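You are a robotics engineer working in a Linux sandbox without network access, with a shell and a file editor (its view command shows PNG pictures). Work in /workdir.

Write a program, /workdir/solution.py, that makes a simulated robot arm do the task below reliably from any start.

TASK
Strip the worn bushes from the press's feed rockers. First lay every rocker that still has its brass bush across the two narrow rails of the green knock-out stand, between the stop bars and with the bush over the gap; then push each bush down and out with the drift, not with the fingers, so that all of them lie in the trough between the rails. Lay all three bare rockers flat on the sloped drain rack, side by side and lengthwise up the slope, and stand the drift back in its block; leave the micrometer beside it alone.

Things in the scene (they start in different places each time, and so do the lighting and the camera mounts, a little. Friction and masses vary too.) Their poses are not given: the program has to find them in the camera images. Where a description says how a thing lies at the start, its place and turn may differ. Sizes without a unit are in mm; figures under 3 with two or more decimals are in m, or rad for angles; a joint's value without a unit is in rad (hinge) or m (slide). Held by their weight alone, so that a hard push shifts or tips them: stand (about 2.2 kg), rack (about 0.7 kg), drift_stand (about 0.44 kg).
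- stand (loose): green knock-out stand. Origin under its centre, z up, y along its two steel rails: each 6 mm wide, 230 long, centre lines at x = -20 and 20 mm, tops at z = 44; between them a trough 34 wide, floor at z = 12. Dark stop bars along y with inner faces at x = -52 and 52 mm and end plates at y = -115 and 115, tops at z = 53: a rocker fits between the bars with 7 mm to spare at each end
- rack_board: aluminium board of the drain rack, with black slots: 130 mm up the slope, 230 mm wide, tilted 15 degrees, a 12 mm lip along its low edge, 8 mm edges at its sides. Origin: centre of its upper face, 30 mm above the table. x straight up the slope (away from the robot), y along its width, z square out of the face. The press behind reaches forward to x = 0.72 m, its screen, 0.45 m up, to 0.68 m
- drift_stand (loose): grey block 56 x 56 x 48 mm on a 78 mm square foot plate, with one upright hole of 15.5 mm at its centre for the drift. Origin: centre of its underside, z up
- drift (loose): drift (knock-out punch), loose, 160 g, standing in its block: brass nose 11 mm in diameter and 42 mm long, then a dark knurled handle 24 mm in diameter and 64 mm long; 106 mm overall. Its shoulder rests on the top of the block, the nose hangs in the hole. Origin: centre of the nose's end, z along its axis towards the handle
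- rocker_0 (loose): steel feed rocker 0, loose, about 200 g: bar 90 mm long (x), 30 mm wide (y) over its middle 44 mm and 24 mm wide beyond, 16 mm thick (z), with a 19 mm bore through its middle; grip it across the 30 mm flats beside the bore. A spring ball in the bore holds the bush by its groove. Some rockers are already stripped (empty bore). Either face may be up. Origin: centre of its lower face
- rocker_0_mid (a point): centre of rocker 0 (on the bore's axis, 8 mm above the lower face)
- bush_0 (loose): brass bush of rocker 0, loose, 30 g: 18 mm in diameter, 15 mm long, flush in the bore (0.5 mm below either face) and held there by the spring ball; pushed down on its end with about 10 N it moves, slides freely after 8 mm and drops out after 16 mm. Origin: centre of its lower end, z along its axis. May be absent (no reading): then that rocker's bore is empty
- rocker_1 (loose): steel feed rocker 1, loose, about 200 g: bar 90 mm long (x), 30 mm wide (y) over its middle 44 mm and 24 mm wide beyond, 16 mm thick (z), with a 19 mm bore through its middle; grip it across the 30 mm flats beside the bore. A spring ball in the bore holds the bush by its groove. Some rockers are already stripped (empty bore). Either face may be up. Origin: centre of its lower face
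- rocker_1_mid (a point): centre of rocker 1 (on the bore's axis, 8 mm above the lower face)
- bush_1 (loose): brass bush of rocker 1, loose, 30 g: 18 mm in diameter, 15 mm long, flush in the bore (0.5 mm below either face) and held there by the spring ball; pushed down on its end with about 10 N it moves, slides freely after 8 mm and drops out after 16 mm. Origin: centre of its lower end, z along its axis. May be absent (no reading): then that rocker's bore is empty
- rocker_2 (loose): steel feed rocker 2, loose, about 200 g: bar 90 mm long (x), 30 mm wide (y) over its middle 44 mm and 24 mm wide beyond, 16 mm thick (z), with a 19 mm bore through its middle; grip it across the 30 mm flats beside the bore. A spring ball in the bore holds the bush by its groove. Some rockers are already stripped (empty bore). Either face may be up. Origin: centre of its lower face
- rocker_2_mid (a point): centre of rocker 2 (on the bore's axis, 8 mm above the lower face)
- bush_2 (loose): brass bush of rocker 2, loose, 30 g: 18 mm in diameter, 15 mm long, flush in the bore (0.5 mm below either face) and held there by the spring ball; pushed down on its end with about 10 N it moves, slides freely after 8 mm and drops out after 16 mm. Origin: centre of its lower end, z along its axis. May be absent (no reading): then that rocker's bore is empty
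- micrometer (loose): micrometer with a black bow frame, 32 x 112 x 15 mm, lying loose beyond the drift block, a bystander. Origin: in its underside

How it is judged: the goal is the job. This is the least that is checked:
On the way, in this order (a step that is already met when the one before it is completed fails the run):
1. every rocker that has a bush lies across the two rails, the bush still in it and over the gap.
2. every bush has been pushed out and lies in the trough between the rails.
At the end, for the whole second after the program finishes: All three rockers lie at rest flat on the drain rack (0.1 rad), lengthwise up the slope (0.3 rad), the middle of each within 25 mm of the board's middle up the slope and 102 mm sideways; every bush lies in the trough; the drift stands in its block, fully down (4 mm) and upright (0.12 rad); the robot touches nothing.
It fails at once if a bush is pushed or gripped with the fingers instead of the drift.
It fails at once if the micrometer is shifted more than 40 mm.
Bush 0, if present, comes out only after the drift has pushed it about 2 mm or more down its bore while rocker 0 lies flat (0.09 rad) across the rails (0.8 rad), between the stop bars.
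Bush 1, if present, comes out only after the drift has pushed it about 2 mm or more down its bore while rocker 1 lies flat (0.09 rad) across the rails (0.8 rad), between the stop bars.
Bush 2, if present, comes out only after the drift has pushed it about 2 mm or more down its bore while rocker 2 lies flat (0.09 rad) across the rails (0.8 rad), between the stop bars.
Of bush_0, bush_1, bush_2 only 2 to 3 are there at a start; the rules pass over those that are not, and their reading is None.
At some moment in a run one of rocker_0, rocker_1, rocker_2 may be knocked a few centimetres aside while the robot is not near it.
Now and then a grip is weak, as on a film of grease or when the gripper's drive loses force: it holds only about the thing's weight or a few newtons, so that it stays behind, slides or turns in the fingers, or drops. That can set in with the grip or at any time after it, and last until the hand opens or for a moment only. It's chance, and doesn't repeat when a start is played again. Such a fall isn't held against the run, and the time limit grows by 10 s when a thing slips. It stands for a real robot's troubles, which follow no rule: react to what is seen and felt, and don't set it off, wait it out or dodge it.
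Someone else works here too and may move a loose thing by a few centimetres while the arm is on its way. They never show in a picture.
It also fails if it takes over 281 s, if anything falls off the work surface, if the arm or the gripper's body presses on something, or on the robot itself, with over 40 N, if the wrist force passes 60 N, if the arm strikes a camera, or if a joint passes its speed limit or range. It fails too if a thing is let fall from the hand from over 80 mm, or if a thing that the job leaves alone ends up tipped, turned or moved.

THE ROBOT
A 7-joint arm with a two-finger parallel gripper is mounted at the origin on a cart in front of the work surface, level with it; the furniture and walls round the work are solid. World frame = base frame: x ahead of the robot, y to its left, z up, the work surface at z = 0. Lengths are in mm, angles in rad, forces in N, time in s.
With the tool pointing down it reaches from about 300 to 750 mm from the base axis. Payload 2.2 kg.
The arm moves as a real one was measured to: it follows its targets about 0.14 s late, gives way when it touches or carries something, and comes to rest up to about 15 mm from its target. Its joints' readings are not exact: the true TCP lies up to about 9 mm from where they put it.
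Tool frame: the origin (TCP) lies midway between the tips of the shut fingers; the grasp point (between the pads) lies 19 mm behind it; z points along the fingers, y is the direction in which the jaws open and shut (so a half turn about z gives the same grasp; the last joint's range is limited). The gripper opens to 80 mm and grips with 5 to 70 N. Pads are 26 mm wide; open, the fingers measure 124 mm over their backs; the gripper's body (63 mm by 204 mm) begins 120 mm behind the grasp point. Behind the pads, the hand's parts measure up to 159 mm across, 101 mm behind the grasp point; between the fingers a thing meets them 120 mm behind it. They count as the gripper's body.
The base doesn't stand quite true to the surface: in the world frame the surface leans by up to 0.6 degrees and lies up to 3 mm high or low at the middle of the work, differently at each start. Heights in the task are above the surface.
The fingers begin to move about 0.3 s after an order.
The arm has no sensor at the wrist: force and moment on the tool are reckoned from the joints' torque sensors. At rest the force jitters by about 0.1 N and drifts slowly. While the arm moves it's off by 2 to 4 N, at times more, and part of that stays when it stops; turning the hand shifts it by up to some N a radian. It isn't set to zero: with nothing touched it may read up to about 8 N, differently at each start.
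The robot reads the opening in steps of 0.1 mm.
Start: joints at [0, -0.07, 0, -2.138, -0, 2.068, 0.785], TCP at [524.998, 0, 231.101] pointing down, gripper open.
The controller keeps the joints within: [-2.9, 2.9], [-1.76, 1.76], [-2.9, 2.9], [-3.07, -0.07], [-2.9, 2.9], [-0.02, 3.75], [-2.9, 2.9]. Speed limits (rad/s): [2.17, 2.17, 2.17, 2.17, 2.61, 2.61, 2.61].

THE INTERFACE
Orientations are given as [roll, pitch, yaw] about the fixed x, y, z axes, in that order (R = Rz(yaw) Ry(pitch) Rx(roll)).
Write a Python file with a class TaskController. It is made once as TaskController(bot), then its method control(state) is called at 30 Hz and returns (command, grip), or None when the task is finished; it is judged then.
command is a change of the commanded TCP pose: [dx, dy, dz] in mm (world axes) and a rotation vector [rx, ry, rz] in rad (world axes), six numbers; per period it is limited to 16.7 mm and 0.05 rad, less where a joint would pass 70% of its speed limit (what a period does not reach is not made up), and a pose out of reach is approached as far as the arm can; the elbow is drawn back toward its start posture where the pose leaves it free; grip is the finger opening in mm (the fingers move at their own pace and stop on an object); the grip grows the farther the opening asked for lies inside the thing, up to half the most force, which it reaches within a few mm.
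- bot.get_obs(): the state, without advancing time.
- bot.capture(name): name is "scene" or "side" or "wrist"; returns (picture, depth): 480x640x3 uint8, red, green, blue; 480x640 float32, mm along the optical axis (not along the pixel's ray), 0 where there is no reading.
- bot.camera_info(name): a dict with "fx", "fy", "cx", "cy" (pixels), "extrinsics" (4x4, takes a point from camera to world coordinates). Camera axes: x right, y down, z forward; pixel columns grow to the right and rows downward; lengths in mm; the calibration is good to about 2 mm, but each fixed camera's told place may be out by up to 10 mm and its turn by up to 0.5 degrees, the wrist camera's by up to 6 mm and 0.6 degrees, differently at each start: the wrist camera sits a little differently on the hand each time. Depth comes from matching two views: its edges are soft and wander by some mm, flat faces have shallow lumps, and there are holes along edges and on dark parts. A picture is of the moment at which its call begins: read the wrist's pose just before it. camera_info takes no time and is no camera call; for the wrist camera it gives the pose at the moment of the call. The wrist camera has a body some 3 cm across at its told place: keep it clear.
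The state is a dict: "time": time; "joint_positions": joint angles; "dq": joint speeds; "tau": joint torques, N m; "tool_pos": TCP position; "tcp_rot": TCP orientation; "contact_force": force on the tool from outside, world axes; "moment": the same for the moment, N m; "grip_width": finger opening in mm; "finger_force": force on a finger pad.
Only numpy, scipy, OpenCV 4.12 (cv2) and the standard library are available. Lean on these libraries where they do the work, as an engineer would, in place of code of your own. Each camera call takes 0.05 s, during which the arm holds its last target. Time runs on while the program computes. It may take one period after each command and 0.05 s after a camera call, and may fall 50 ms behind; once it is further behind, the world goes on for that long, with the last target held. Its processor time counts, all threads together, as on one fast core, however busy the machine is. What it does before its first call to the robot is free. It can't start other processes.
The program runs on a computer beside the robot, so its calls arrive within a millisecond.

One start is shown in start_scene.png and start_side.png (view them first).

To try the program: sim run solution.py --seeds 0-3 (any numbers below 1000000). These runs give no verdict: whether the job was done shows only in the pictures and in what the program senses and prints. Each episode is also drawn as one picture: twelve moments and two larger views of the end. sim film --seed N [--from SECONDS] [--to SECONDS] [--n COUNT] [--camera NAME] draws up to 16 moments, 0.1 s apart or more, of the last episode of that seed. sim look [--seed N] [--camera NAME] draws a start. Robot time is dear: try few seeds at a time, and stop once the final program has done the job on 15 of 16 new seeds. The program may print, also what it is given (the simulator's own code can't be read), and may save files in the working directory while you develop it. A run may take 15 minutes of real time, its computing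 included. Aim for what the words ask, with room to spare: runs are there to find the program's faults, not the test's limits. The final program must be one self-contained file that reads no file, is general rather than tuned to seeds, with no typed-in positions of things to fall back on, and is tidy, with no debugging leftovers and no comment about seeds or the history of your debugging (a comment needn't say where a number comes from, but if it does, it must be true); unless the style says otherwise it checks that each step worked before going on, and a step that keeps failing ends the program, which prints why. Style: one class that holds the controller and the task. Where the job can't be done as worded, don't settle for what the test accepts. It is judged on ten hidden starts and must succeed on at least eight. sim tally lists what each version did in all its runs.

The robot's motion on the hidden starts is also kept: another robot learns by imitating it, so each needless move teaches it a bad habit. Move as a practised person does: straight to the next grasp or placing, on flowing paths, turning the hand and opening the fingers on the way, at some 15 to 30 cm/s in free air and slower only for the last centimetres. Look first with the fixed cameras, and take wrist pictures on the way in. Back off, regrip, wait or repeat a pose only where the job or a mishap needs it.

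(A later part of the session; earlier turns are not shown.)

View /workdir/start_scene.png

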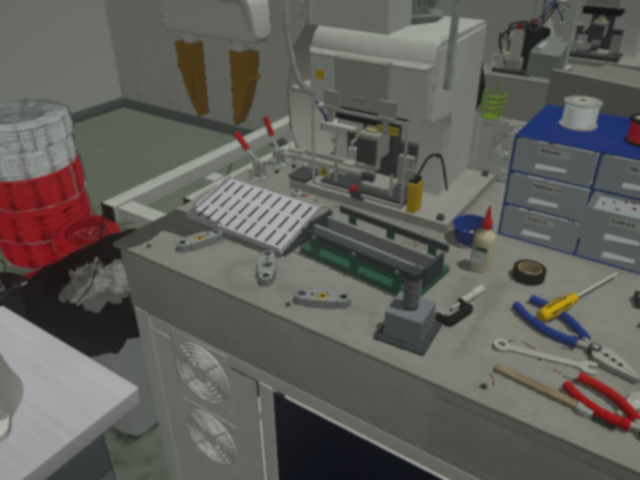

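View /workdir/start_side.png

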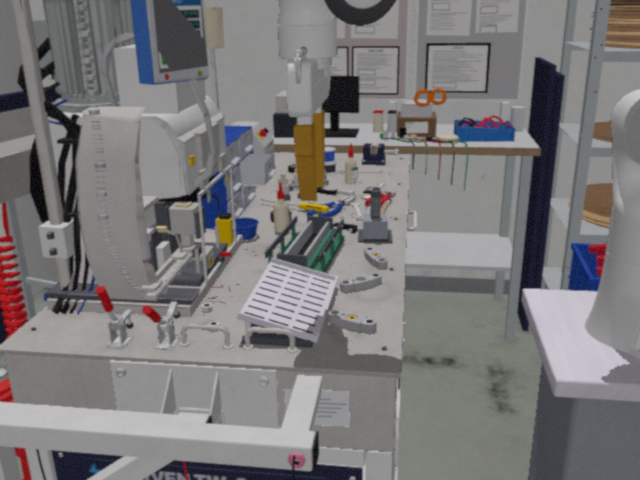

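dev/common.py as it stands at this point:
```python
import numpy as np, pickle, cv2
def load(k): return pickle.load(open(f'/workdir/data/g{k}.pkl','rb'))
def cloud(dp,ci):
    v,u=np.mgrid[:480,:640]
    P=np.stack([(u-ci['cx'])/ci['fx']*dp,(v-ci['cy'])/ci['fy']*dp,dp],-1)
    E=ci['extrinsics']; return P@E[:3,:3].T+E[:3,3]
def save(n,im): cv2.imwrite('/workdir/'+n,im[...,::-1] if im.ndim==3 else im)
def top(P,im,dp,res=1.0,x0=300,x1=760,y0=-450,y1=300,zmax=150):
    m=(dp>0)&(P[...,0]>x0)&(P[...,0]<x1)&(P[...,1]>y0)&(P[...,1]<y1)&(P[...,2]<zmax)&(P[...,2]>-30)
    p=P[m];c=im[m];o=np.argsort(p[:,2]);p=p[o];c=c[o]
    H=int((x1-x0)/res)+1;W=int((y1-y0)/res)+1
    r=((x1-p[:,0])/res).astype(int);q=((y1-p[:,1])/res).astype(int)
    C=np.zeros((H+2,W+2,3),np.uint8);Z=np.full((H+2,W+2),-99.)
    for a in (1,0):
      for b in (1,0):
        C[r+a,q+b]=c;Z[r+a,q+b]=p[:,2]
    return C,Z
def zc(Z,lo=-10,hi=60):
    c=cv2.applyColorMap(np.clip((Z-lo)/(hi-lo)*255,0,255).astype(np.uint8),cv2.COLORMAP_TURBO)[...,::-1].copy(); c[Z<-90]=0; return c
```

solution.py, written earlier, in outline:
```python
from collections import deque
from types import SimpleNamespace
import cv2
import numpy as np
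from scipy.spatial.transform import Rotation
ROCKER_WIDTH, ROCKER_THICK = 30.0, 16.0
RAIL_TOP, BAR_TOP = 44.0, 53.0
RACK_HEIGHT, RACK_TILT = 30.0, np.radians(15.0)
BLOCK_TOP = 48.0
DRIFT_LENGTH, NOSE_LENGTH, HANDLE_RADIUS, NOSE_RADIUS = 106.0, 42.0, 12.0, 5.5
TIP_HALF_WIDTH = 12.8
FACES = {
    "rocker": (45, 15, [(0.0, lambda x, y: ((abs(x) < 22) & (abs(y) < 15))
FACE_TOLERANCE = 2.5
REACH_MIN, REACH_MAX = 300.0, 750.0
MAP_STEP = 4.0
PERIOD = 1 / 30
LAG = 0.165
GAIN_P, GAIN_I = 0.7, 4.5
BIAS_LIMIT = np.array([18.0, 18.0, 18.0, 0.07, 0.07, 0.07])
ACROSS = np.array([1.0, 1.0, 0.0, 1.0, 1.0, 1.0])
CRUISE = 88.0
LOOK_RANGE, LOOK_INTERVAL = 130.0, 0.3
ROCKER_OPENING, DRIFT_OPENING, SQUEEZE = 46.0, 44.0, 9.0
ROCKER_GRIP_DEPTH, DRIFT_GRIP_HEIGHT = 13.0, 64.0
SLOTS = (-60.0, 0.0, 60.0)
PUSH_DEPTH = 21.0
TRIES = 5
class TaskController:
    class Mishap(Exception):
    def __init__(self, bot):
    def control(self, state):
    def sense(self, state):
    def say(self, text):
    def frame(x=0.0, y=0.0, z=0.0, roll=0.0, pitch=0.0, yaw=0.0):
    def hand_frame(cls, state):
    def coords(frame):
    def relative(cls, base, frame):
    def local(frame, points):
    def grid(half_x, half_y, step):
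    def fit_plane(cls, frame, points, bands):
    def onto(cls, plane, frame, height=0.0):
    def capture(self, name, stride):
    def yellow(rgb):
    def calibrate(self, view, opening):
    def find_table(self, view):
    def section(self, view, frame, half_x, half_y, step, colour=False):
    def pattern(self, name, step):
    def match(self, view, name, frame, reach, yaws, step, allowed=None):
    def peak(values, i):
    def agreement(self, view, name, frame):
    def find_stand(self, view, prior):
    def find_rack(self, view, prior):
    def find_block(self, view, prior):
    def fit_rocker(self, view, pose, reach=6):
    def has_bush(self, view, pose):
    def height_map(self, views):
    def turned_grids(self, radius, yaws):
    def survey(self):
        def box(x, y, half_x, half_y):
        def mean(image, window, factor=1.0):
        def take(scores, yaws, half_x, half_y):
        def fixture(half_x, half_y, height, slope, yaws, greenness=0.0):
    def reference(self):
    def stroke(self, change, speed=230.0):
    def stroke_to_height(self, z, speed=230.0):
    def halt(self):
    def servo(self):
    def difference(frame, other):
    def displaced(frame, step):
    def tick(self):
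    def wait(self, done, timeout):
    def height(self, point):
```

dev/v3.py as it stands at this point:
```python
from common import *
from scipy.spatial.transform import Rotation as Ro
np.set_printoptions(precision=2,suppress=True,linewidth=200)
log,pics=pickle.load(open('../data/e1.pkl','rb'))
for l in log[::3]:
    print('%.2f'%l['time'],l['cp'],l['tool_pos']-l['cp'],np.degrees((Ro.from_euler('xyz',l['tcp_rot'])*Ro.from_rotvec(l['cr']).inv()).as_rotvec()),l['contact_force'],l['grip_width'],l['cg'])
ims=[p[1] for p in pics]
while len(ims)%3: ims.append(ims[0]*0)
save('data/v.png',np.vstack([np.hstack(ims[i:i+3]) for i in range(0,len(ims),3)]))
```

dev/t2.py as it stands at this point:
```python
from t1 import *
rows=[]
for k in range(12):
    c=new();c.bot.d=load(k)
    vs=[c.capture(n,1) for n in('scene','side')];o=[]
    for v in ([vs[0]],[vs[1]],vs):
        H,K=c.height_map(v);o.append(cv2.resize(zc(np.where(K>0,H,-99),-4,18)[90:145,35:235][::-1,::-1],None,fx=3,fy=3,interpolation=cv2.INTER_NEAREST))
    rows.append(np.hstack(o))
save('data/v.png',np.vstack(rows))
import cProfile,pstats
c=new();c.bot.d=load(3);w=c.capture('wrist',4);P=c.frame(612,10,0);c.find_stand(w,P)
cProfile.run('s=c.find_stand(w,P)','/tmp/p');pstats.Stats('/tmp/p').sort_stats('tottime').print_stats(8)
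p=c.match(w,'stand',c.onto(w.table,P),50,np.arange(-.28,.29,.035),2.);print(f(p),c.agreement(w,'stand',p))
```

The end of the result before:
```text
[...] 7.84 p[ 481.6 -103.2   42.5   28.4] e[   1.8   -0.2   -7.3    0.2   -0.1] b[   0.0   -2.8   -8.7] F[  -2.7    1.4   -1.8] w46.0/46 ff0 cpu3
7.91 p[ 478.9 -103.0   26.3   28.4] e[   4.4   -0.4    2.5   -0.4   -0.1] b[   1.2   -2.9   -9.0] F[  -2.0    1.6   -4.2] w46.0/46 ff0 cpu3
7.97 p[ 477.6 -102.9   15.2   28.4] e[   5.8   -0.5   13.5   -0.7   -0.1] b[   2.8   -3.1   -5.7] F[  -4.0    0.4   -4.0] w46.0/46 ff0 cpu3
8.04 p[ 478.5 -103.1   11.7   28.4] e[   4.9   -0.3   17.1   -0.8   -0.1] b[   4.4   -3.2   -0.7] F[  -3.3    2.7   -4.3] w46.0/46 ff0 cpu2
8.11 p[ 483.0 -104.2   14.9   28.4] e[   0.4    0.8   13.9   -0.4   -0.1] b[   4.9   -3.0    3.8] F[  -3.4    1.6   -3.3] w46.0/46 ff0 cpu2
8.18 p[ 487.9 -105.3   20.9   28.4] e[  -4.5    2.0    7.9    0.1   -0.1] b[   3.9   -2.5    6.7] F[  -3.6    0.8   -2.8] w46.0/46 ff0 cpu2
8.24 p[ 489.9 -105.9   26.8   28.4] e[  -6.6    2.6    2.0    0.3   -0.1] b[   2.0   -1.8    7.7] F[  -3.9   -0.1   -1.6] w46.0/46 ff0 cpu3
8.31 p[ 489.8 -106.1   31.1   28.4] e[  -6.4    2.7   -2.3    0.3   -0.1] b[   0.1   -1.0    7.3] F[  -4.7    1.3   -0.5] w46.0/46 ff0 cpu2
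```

```bash
cd /workdir/dev; cat > arm.py <<'E'
import numpy as np
from scipy.spatial.transform import Rotation as Ro
A=np.array([0,0,0,82.5,-82.5,0,88])/1e3;Dd=np.array([333,0,316,0,384,0,0])/1e3;AL=np.array([0,-1,1,1,-1,1,1])*np.pi/2
m=[4.97,.647,3.229,3.588,1.226,1.667,.7355]
com=[(.0039,.002,-.0476),(-.003,-.0287,.0035),(.0275,.039,-.0665),(-.053,.104,.027),(-.012,.041,-.038),(.06,-.014,-.0105),(.0105,-.004,.0616)]
I=[(.7,.7,.009),(.008,.028,.026),(.037,.036,.011),(.026,.02,.028),(.0355,.029,.0086),(.002,.004,.005),(.0125,.01,.005)]
def frames(q):
    T=np.eye(4);o=[]
    for a,d,al,th in zip(A,Dd,AL,q):
        c,s,ca,sa=np.cos(th),np.sin(th),np.cos(al),np.sin(al)
        T=T@np.array([[c,-s,0,a],[s*ca,c*ca,-sa,-sa*d],[s*sa,c*sa,ca,ca*d],[0,0,0,1]]);o.append(T)
    return np.array(o)
c45=np.cos(np.pi/4)
TOOL=np.array([[c45,c45,0,0],[-c45,c45,0,0],[0,0,1,.3123],[0,0,0,1]])@np.diag([1,-1,-1,1])
def jac(F,p,n=7):
    J=np.zeros((6,7));z=F[:n,:3,2];J[:3,:n]=np.cross(z,p-F[:n,:3,3]).T;J[3:,:n]=z.T;return J
def kin(q):
    F=frames(q);T=F[6]@TOOL;return T,jac(F,T[:3,3]),F
def mass(F):
    M=np.zeros((7,7))
    for i,mi,ci,Ii in list(zip(range(7),m,com,I))+[(6,.9,(0,0,.15),(.004,.004,.003))]:
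        J=jac(F,(F[i]@np.r_[ci,1])[:3],i+1);R=F[i][:3,:3];M+=mi*J[:3].T@J[:3]+J[3:].T@R@np.diag(Ii)@R.T@J[3:]
    return M
Q0=np.array([0,-.07,0,-2.138,0,2.068,.785])
def ik(q,T,pull=0.):
    for k in range(3):
        C,J,_=kin(q);e=np.r_[T[:3,3]-C[:3,3],Ro.from_matrix(T[:3,:3]@C[:3,:3].T).as_rotvec()];Jp=np.linalg.pinv(J)
        q=q+Jp@e+(np.eye(7)-Jp@J)@(Q0-q)*(pull if k==0 else 0)
    return q
def unpack(P):
    E=np.exp(P[:,:33]);return dict(Kq=E[:,:7],Dq=E[:,7:14],F=E[:,14:21],Kx=np.repeat(E[:,21:23],3,1),Dx=np.repeat(E[:,23:25],3,1),arm=E[:,25:32],d=E[:,32])
P0=np.log(np.r_[40,30,50,25,35,25,10,4,6,5,5,3,2,1,.8,1.2,.6,1.2,.4,.3,.15,400,15,37,2,[.15]*7,.05])
def mats(p,q):
    T,J,F=kin(q);Jf=jac(F,(F[6]@[0,0,.107,1])[:3]);dg=lambda v:v[:,:,None]*np.eye(v.shape[1])
    K=dg(p['Kq'])+Jf.T@dg(p['Kx'])@Jf;D=dg(p['Dq'])+Jf.T@dg(p['Dx'])@Jf;M=mass(F)+dg(p['arm']);return M,K,D,J
def step(q,v,qd,M,K,D,Fr,ext,dt,v0=.004):
    mv=lambda A,x:(A@x[...,None])[...,0]
    c=Fr/np.maximum(abs(v),v0)
    v=np.linalg.solve(M+dt*(D+c[:,:,None]*np.eye(7)),(mv(M,v)+dt*(mv(K,qd-q)+ext))[...,None])[...,0]
    return q+dt*v,v
E
cat > fit2.py <<'E'
from common import *
from arm import *
import sys;sys.path.insert(0,'/workdir')
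from solution import TaskController as C
np.set_printoptions(precision=3,suppress=True,linewidth=200)
def mm(T): T=T.copy();T[:3,3]/=1e3;return T
segs=[]
log,_=pickle.load(open('../data/e1.pkl','rb'));L=[l for l in log if l['time']<10.8];cm=[]
for l in L:
    T=np.eye(4);T[:3,:3]=Ro.from_rotvec(l['cr']).as_matrix()@np.diag([1,-1,-1]);T[:3,3]=l['cp'];cm.append(T)
segs.append((L,cm))
L=pickle.load(open('../data/r0.pkl','rb'))[0];cm=[];cur=C.hand_frame(L[0])
for l in L:
    s=C.difference(C.displaced(C.frame(*l['ref']),l['bias']+.7*l['err']),cur);s/=max(1,np.linalg.norm(s[:3])/14);cur=C.displaced(cur,s);cm.append(cur)
segs.append((L,cm))
for k in sys.argv[1:]:
    L=pickle.load(open(f'../data/r{k}.pkl','rb'))[0];L=[l for l in L if l['time']<16];segs.append((L,[l['cmd'] for l in L]))
data=[]
for L,cm in segs:
    q=np.array([l['joint_positions'] for l in L]);t=np.array([l['time'] for l in L]);qd=[];cur=q[0]
    for i,T in enumerate(cm):
        cur=ik(cur,mm(T));J=kin(cur)[1];N=np.eye(7)-np.linalg.pinv(J)@J;cur=ik(cur+N@(q[min(i+4,len(q)-1)]-cur)*.3,mm(T));qd.append(cur)
    held=np.array([bool(l.get('held')) and l['tool_pos'][2]>(56 if l['tool_pos'][0]>540 else 10) for l in L])
    data.append((t,q,np.array(qd),held))
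def sim(P):
    p=unpack(P);n=len(P);out=[]
    for t,Q,QD,held in data:
        q=np.tile(Q[0],(n,1));v=0*q;fine=np.arange(t[0]-1,t[-1]+1,.002)
        U=QD[np.clip(np.searchsorted(t,fine,'right')-1,0,None)];from scipy.ndimage import uniform_filter1d as uf;U=uf(U,17,axis=0,mode='nearest')
        for i in range(len(t)-1):
            M,K,D,J=mats(p,Q[i]);ext=J[2]*-2.0*held[i];ns=int(np.ceil((t[i+1]-t[i])/.0085));dt=(t[i+1]-t[i])/ns
            for k in range(ns):
                x=(t[i]+(k+1)*dt-p['d']-fine[0])/.002;a=x.astype(int);f=(x-a)[:,None]
                q,v=step(q,v,U[a]*(1-f)+U[a+1]*f,M,K,D,p['F'],ext,dt)
            e=(q-Q[i+1])@J.T*[1e3,1e3,1e3,200,200,100];out.append(e)
    return np.stack(out,1)
P=np.load('P.npy') if len(sys.argv)>1 else P0.copy();lam=1.
for it in range(14):
    E=sim(np.vstack([P,P+.02*np.eye(33)]));r=E[0].ravel();Jm=((E[1:]-E[0])/.02).reshape(33,-1).T;w=1/np.sqrt(1+(r/1.5)**2)**.5
    print(it,np.sqrt((E[0]**2).mean(0)))
    H=(Jm*w[:,None]**2).T@Jm+2*np.eye(33);g=Jm.T@(w*w*r)+2*(P-P0)
    cand=np.array([P-np.linalg.solve(H+l*np.eye(33),g).clip(-.7,.7) for l in(1,10,100,1000,1e4)]);c=np.sqrt(1+(sim(cand)/1.5)**2).sum((1,2));P=cand[c.argmin()]
print({k:v[0] for k,v in unpack(P[None]).items()});np.save('P.npy',P)
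M,K,D,J=mats(unpack(P[None]),data[1][1][60]);print(np.linalg.inv(J@np.linalg.inv(K[0])@J.T)[:3,:3],(J@np.linalg.inv(K[0])@J.T)[:3,:3]*1e3,(J@np.linalg.inv(K[0])@D[0]@np.linalg.pinv(J)),(J@np.linalg.inv(K[0])@M[0]@np.linalg.pinv(J)),sep='\n')
E
time OPENBLAS_NUM_THREADS=1 python3 fit2.py
```

```text
0 [1.449 1.296 3.132 1.095 0.885 0.897]
1 [0.973 0.934 2.632 0.492 0.561 0.533]
2 [0.87  0.843 2.453 0.253 0.52  0.348]
3 [0.869 0.768 2.418 0.268 0.526 0.345]
4 [0.865 0.763 2.411 0.271 0.527 0.346]
5 [0.862 0.764 2.415 0.268 0.526 0.347]
6 [0.862 0.763 2.418 0.268 0.525 0.347]
7 [0.865 0.761 2.418 0.269 0.526 0.348]
8 [0.868 0.761 2.413 0.273 0.526 0.349]
9 [0.867 0.76  2.415 0.273 0.526 0.349]
10 [0.867 0.76  2.415 0.273 0.526 0.349]
11 [0.868 0.76  2.415 0.273 0.526 0.349]
12 [0.868 0.76  2.415 0.273 0.526 0.349]
13 [0.868 0.76  2.415 0.273 0.526 0.349]
{'Kq': array([47.105, 12.641, 58.439, 25.133, 30.357, 24.388, 13.76 ]), 'Dq': array([13.667,  4.579,  9.711,  5.816,  3.773,  2.515,  1.57 ]), 'F': array([0.591, 0.411, 0.348, 0.684, 0.806, 0.445, 0.61 ]), 'Kx': array([273.813, 273.813, 273.813,  19.99 ,  19.99 ,  19.99 ]), 'Dx': array([27.087, 27.087, 27.087,  3.133,  3.133,  3.133]), 'arm': array([0.105, 0.018, 0.335, 0.069, 0.082, 0.037, 0.083]), 'd': np.float64(0.0190524087852848)}
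[[652.708  30.753  -5.078]
 [ 30.753 471.494  -9.897]
 [ -5.078  -9.897 514.88 ]]
[[3.62  0.068 1.1  ]
 [0.068 2.958 0.094]
 [1.1   0.094 2.513]]
[[ 0.169  0.004 -0.02   0.     0.012  0.   ]
 [ 0.007  0.14  -0.005 -0.01   0.001 -0.001]
 [-0.042 -0.005  0.149  0.001 -0.012 -0.   ]
 [ 0.007 -0.005 -0.002  0.136  0.003 -0.001]
 [ 0.029  0.002 -0.029  0.001  0.132 -0.   ]
 [-0.     0.017 -0.001 -0.018 -0.002  0.141]]
[[ 0.013 -0.     0.001  0.     0.003  0.   ]
 [-0.     0.014 -0.    -0.002  0.    -0.   ]
 [-0.007 -0.001  0.022  0.    -0.001 -0.   ]
 [ 0.002  0.003  0.     0.003  0.001  0.   ]
 [ 0.001  0.    -0.018  0.     0.001  0.   ]
 [-0.002  0.005 -0.     0.001 -0.     0.002]]

real	0m50.214s
user	0m49.133s
sys	0m0.247s
```

```bash
cd /workdir/dev; cat >> common.py <<'E'
def plot(series,name,W=1800,H=260):
    rows=[];cols=[(255,60,60),(60,200,60),(70,110,255),(230,200,0),(220,80,220),(0,210,210)]
    for title,t,Y in series:
        Y=np.array(Y).reshape(len(t),-1);im=np.full((H,W,3),20,'u1');lo,hi=min(Y.min(),0),max(Y.max(),0)+1e-6
        fx=lambda t_:(t_-t[0])/(t[-1]-t[0])*(W-1);fy=lambda y:(H-10)-(y-lo)/(hi-lo)*(H-20)
        for k in range(int(t[0])+1,int(t[-1])+1):
            cv2.line(im,(int(fx(k)),0),(int(fx(k)),H),(50,50,50));cv2.putText(im,str(k),(int(fx(k)),H-2),0,.35,(150,150,150))
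        cv2.line(im,(0,int(fy(0))),(W,int(fy(0))),(110,110,110))
        for j in range(Y.shape[1]): cv2.polylines(im,[np.c_[fx(np.array(t)),fy(Y[:,j])].astype(np.int32)],False,cols[j%6],1,cv2.LINE_AA)
        cv2.putText(im,'%s  [%.1f, %.1f]'%(title,lo,hi),(5,14),0,.5,(255,255,255));rows.append(im)
    save(name,np.vstack(rows))
E
sed '/^P=np.load/,$d' fit2.py > fit3.py; cat >> fit3.py <<'E'
P=np.load('P.npy');E=sim(P[None])[0];o=0;S=[]
for t,Q,QD,h in data:
    n=len(t)-1;S+=[('res',t[1:],E[o:o+n,:3]),('qd-q j2,4,6',t,1e3*(QD-Q)[:,[1,3,5]]),('dq',t,np.gradient(Q,t,axis=0)[:,[1,3,5]])];o+=n
plot(S,'data/v.png')
E
python3 fit3.py
```

View /workdir/data/v.png

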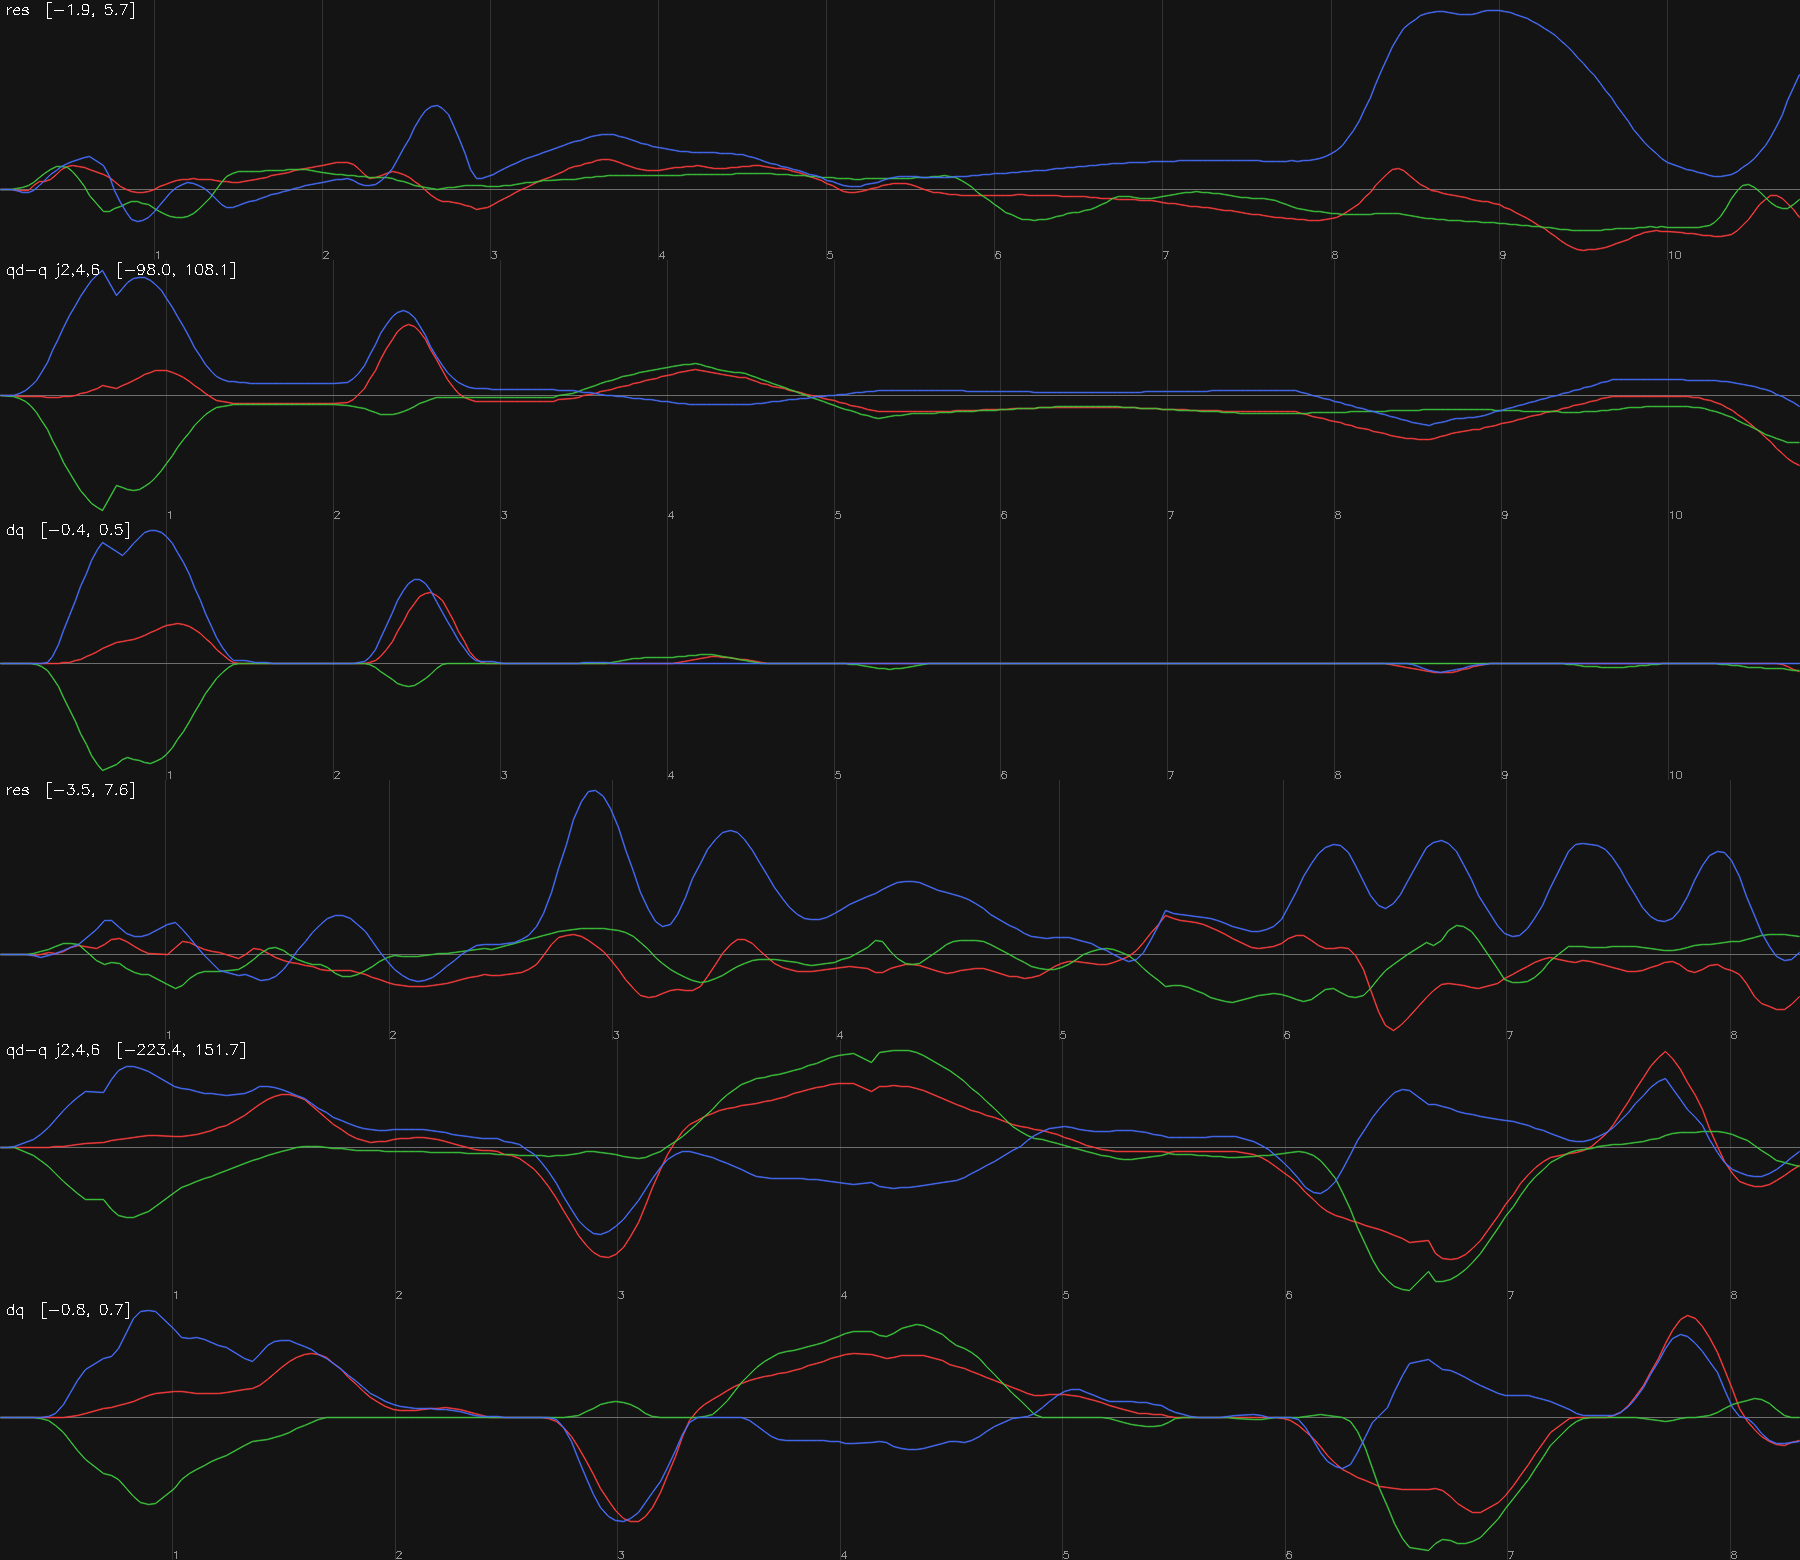

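```bash
cd /workdir/dev; python3 - <<'E'
s=open('arm.py').read()
s=s.replace("d=E[:,32])","d=E[:,32],tb=P[:,33:40])").replace("[.15]*7,.05])","[.15]*7,.05,[1]*7])").replace("v0=.004","v0=.0007")
open('arm.py','w').write(s)
for f in('fit2.py','fit3.py'):
    s=open(f).read().replace('33','40').replace("ext=J[2]*-2.0*held[i]","ext=J[2]*-2.0*held[i]+p['tb']");open(f,'w').write(s)
E
OPENBLAS_NUM_THREADS=1 python3 fit2.py | tail -22
```

```text
11 [0.437 0.563 0.748 0.212 0.245 0.143]
12 [0.437 0.563 0.748 0.211 0.245 0.143]
13 [0.437 0.563 0.748 0.211 0.245 0.143]
{'Kq': array([44.284, 23.96 , 88.079, 21.326, 29.166, 24.578, 13.952]), 'Dq': array([ 9.285,  5.355, 11.511,  4.863,  3.739,  2.299,  1.74 ]), 'F': array([0.858, 1.252, 0.587, 0.828, 0.778, 0.403, 0.517]), 'Kx': array([347.743, 347.743, 347.743,  19.31 ,  19.31 ,  19.31 ]), 'Dx': array([34.89 , 34.89 , 34.89 ,  2.789,  2.789,  2.789]), 'arm': array([0.102, 0.068, 0.265, 0.087, 0.048, 0.027, 0.062]), 'd': np.float64(0.03012918463808703), 'tb': array([ 0.613,  0.844, -0.637, -0.153,  0.034, -0.017, -0.098])}
[[734.483  29.658 -65.236]
 [ 29.658 554.342 -16.668]
 [-65.236 -16.668 667.959]]
[[3.279 0.09  0.988]
 [0.09  2.445 0.093]
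 [0.988 0.093 1.896]]
[[ 0.152  0.004 -0.013 -0.     0.01   0.   ]
 [ 0.006  0.123 -0.003 -0.004  0.001 -0.001]
 [-0.023 -0.003  0.131  0.001 -0.007 -0.   ]
 [ 0.005 -0.005 -0.     0.131  0.003 -0.001]
 [ 0.016  0.002 -0.028  0.002  0.117 -0.001]
 [ 0.001 -0.003 -0.001 -0.006 -0.001  0.137]]
[[ 0.012 -0.     0.     0.     0.003  0.   ]
 [ 0.     0.011 -0.    -0.002  0.    -0.   ]
 [-0.004 -0.     0.016  0.    -0.    -0.   ]
 [ 0.002  0.002  0.     0.002  0.001  0.   ]
 [ 0.001  0.    -0.013  0.     0.001  0.   ]
 [-0.001  0.005 -0.     0.    -0.     0.002]]
```

```bash
cd /workdir/dev; cat > tune.py <<'E'
from common import *
from arm import *
import sys;sys.path.insert(0,'/workdir')
from solution import TaskController as C
np.set_printoptions(precision=3,suppress=True,linewidth=200)
# stroke script: (start offset from previous start, absolute goal, speed)
goal=np.array([525,0,231,0,0,0.]);start=goal.copy();S=[];t=0.1;crit=[];loads=[];pics=[]
def st(speed=230,**k):
    global goal
    g=goal.copy()
    for n,v in k.items(): g['x y z r p w'.split().index(n)]=v
    d=g-goal;T=.35+max(np.linalg.norm(d[:3])/speed,np.linalg.norm(d[3:])/.95);S.append((t,T,d));goal=g;return T
def visit(x,y,w,p,cr,hov,z,sp,load,wt=1,first=False):
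    global t
    if not first: t+=.62*st(z=cr)
    T=st(x=x,y=y,w=w,p=p,z=cr);pics.extend([t+T-.55,t+T-.25,t+T+.05]);t+=T-.2
    T=st(180,z=z+hov);t+=T*.75;T=st(sp,z=z);crit.append((t+.3,t+T+.5,wt));t+=T+.55;loads.append((t,load))
visit(480,63,-.1,0,88,25,3,90,2,first=True);visit(590,-235,.03,0,88,19,47,70,0);visit(445,-258,1.4,0,88,25,3,90,2);visit(600,-20,0,-.26,88,15,33,70,0)
visit(435,-375,0,0,140,58,70,130,1.6);visit(590,-355,0,0,152,10,124,40,1.6,2);visit(590,-295,0,0,152,10,124,40,1.6,2);visit(435,-375,0,0,152,51,70,55,0,3)
def ref(tt):
    p=start.copy()
    for a,T,d in S: p+=d*(1-np.cos(np.pi*np.clip((tt-a)/T,0,1)))/2
    return p
ts=[0.];pk=sorted(pics)
while ts[-1]<t:
    n=ts[-1]+1/30
    if pk and n>pk[0]: pk.pop(0);n+=.05
    ts.append(n)
ts=np.array(ts);U=np.array([1e-3]*3+[1]*3)
def mm(p): T=C.frame(*p);T[:3,3]/=1e3;return T
q=Q0;Qr=[]
for x in ts: q=ik(q,mm(ref(x)),.02);Qr.append(q)
Qr=np.array(Qr);R=np.array([ref(x) for x in ts])
itp=lambda Y,x:np.stack([np.interp(x,ts,Y[:,j]) for j in range(Y.shape[1])],-1)
PP=np.load('P.npy');var=np.tile(PP,(3,1));var[1,14:21]+=.3;var[2,14:21]-=.4;var[2,32]+=.35;p3=unpack(var)
MAT=[mats(p3,itp(Qr,x-.16)) for x in ts];JP=[np.linalg.pinv(kin(q)[1]) for q in Qr]
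W=np.zeros(len(ts))
for a,b,w in crit: W[(ts>a)&(ts<b)]=w
LD=np.array([([0]+[l for a,l in loads if a<x])[-1] for x in ts])
names='lag kp kd ki kpr kir acc_xy acc_z fxy fup fdn pace'.split()
def run(X,trace=False):
    n=len(X);X=np.repeat(X,3,0);g=dict(zip(names,X.T[:,:,None]));N=3*n;T3=lambda a:np.tile(a,(n,)+(1,)*(a.ndim-1))
    q=np.tile(Qr[0],(N,1));v=0*q;b=np.zeros((N,6));pe=0*b;Fr=T3(p3['F']);tb=T3(p3['tb']);dl=T3(p3['d']);H=[q.copy()]*4;HT=[-.4,-.3,-.2,-.1];Es=[];Os=[]
    six=lambda a,c:np.hstack([a,a,a,c,c,c]);kp=six(g['kp'],g['kpr']);ki=six(g['ki'],g['kir']);kd=six(g['kd'],0*g['kd'])
    for i in range(len(ts)-1):
        x=ts[i];M,K,D,J=MAT[i];e=((itp(Qr,x-g['lag'][:,0])-q)@J.T)/U;de=(e-pe)/(x-ts[i-1] if i else 1);pe=e
        r1,r2=itp(R,x-.1),itp(R,x-.2);vel=(R[i]-r1)/.1;acc=(R[i]-2*r1+r2)/.01
        pace=np.linalg.norm(vel[:3])/g['pace']
        b=np.clip(b+ki*e/30/(1+pace**2),-18,18)
        off=b+kp*e+kd*de;off[:,:2]+=g['acc_xy']*acc[:2]+g['fxy']*np.tanh(vel[:2]/15);off[:,2:3]+=g['acc_z']*acc[2]+(g['fup'] if vel[2]>0 else g['fdn'])*np.tanh(vel[2]/15)
        H=H[-4:]+[Qr[i]+(off*U)@JP[i].T];HT=HT[-4:]+[x];Es.append(e);Os.append(off)
        ns=int(np.ceil((ts[i+1]-x)/.0085));dt=(ts[i+1]-x)/ns;M,K,D=T3(M),T3(K),T3(D)
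        for k in range(ns):
            tt=x+(k+1)*dt-dl;qd=H[0].copy()
            for j in range(1,5): qd+=(H[j]-H[j-1])*np.clip((tt-HT[j])*30+.5,0,1)[:,None]
            q,v=step(q,v,qd,M,K,D,Fr,tb-J[2]*LD[i],dt)
    E=np.array(Es);O=np.array(Os);w=W[:-1,None]
    c=(w*((E[...,:2]**2).sum(-1)+.4*E[...,2]**2+.1*(60*E[...,3:]).__pow__(2).sum(-1))).sum(0)/w.sum()+.05*(E[...,:3]**2).sum(-1).mean(0)+.15*(np.diff(O[...,:3],2,axis=0)**2).sum(-1).mean(0)+.05*(np.diff(60*O[...,3:],2,axis=0)**2).sum(-1).mean(0)
    return (E,O) if trace else np.nan_to_num(c.reshape(n,3).mean(1),nan=1e9)
if __name__=='__main__':
    mu=np.array([.16,1.2,.12,4,.7,4,.002,.006,2,5,2,150]);sd=np.array([.015,.5,.06,2,.4,2,.002,.003,1.5,2.5,1.5,80]);rng=np.random.default_rng(0)
    print(run(np.array([[.165,.7,0,4.5,.7,4.5,0,0,0,0,0,300],mu])))
    for it in range(14):
        X=abs(mu+sd*rng.standard_normal((70,len(mu))));c=run(X);el=X[np.argsort(c)[:12]];mu=el.mean(0);sd=.6*sd+.5*el.std(0);print(it,c.min(),mu)
    E,O=run(mu[None],True);plot([('ref',ts,R[:,:3]-start[:3])]+[('err',ts[1:],E[:,k,:3]) for k in range(3)]+[('off',ts[1:],O[:,0,:3]),('rot',ts[1:],57*E[:,0,3:])],'data/v.png')
E
time OPENBLAS_NUM_THREADS=1 python3 tune.py
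```

View /workdir/data/v.png

```text
[10.365  3.817]
0 2.2002656244551795 [  0.167   1.706   0.113   3.904   0.879   3.717   0.002   0.007   2.595   4.949   1.725 128.15 ]
1 2.4171328795052234 [  0.168   1.881   0.093   4.127   0.931   4.199   0.002   0.007   3.762   4.139   2.3   136.741]
2 2.34474182704798 [  0.171   1.956   0.083   4.137   1.129   3.853   0.002   0.008   4.32    4.546   2.475 131.392]
3 2.262156850789291 [  0.174   1.896   0.085   4.847   1.308   4.511   0.002   0.007   4.645   4.448   2.529 124.639]
4 2.123747714709165 [ 0.169  1.886  0.08   5.714  1.434  4.151  0.002  0.006  4.655  4.922  2.153 98.811]
5 2.115929757203913 [ 0.175  1.911  0.078  6.147  1.523  3.962  0.002  0.007  4.449  6.834  1.625 77.652]
6 2.1125315825399213 [ 0.178  1.826  0.078  6.3    1.516  4.32   0.002  0.007  3.742  7.337  1.185 79.015]
7 2.1040058238909967 [ 0.175  1.845  0.085  6.851  1.667  5.148  0.002  0.009  3.954  6.736  1.107 86.665]
8 2.0545095439569643 [ 0.174  1.801  0.081  8.18   1.696  5.6    0.002  0.009  4.302  5.893  1.405 68.021]
9 2.1108578981369264 [ 0.172  1.89   0.081  7.494  1.642  4.406  0.003  0.009  4.128  5.932  1.982 73.778]
10 2.0392136371355756 [ 0.176  1.841  0.082  7.868  1.567  3.484  0.003  0.008  4.082  5.978  2.041 77.934]
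11 2.0359030244745893 [ 0.175  1.883  0.085  7.164  1.631  3.224  0.003  0.008  3.966  4.945  2.133 72.059]
12 2.028233663228141 [ 0.178  1.84   0.082  7.4    1.484  2.539  0.003  0.008  3.291  4.722  1.82  76.296]
13 1.9772922189999482 [ 0.174  1.896  0.08   7.486  1.557  2.625  0.003  0.008  3.664  4.511  1.846 71.237]

real	0m42.968s
user	0m42.029s
sys	0m0.747s
```

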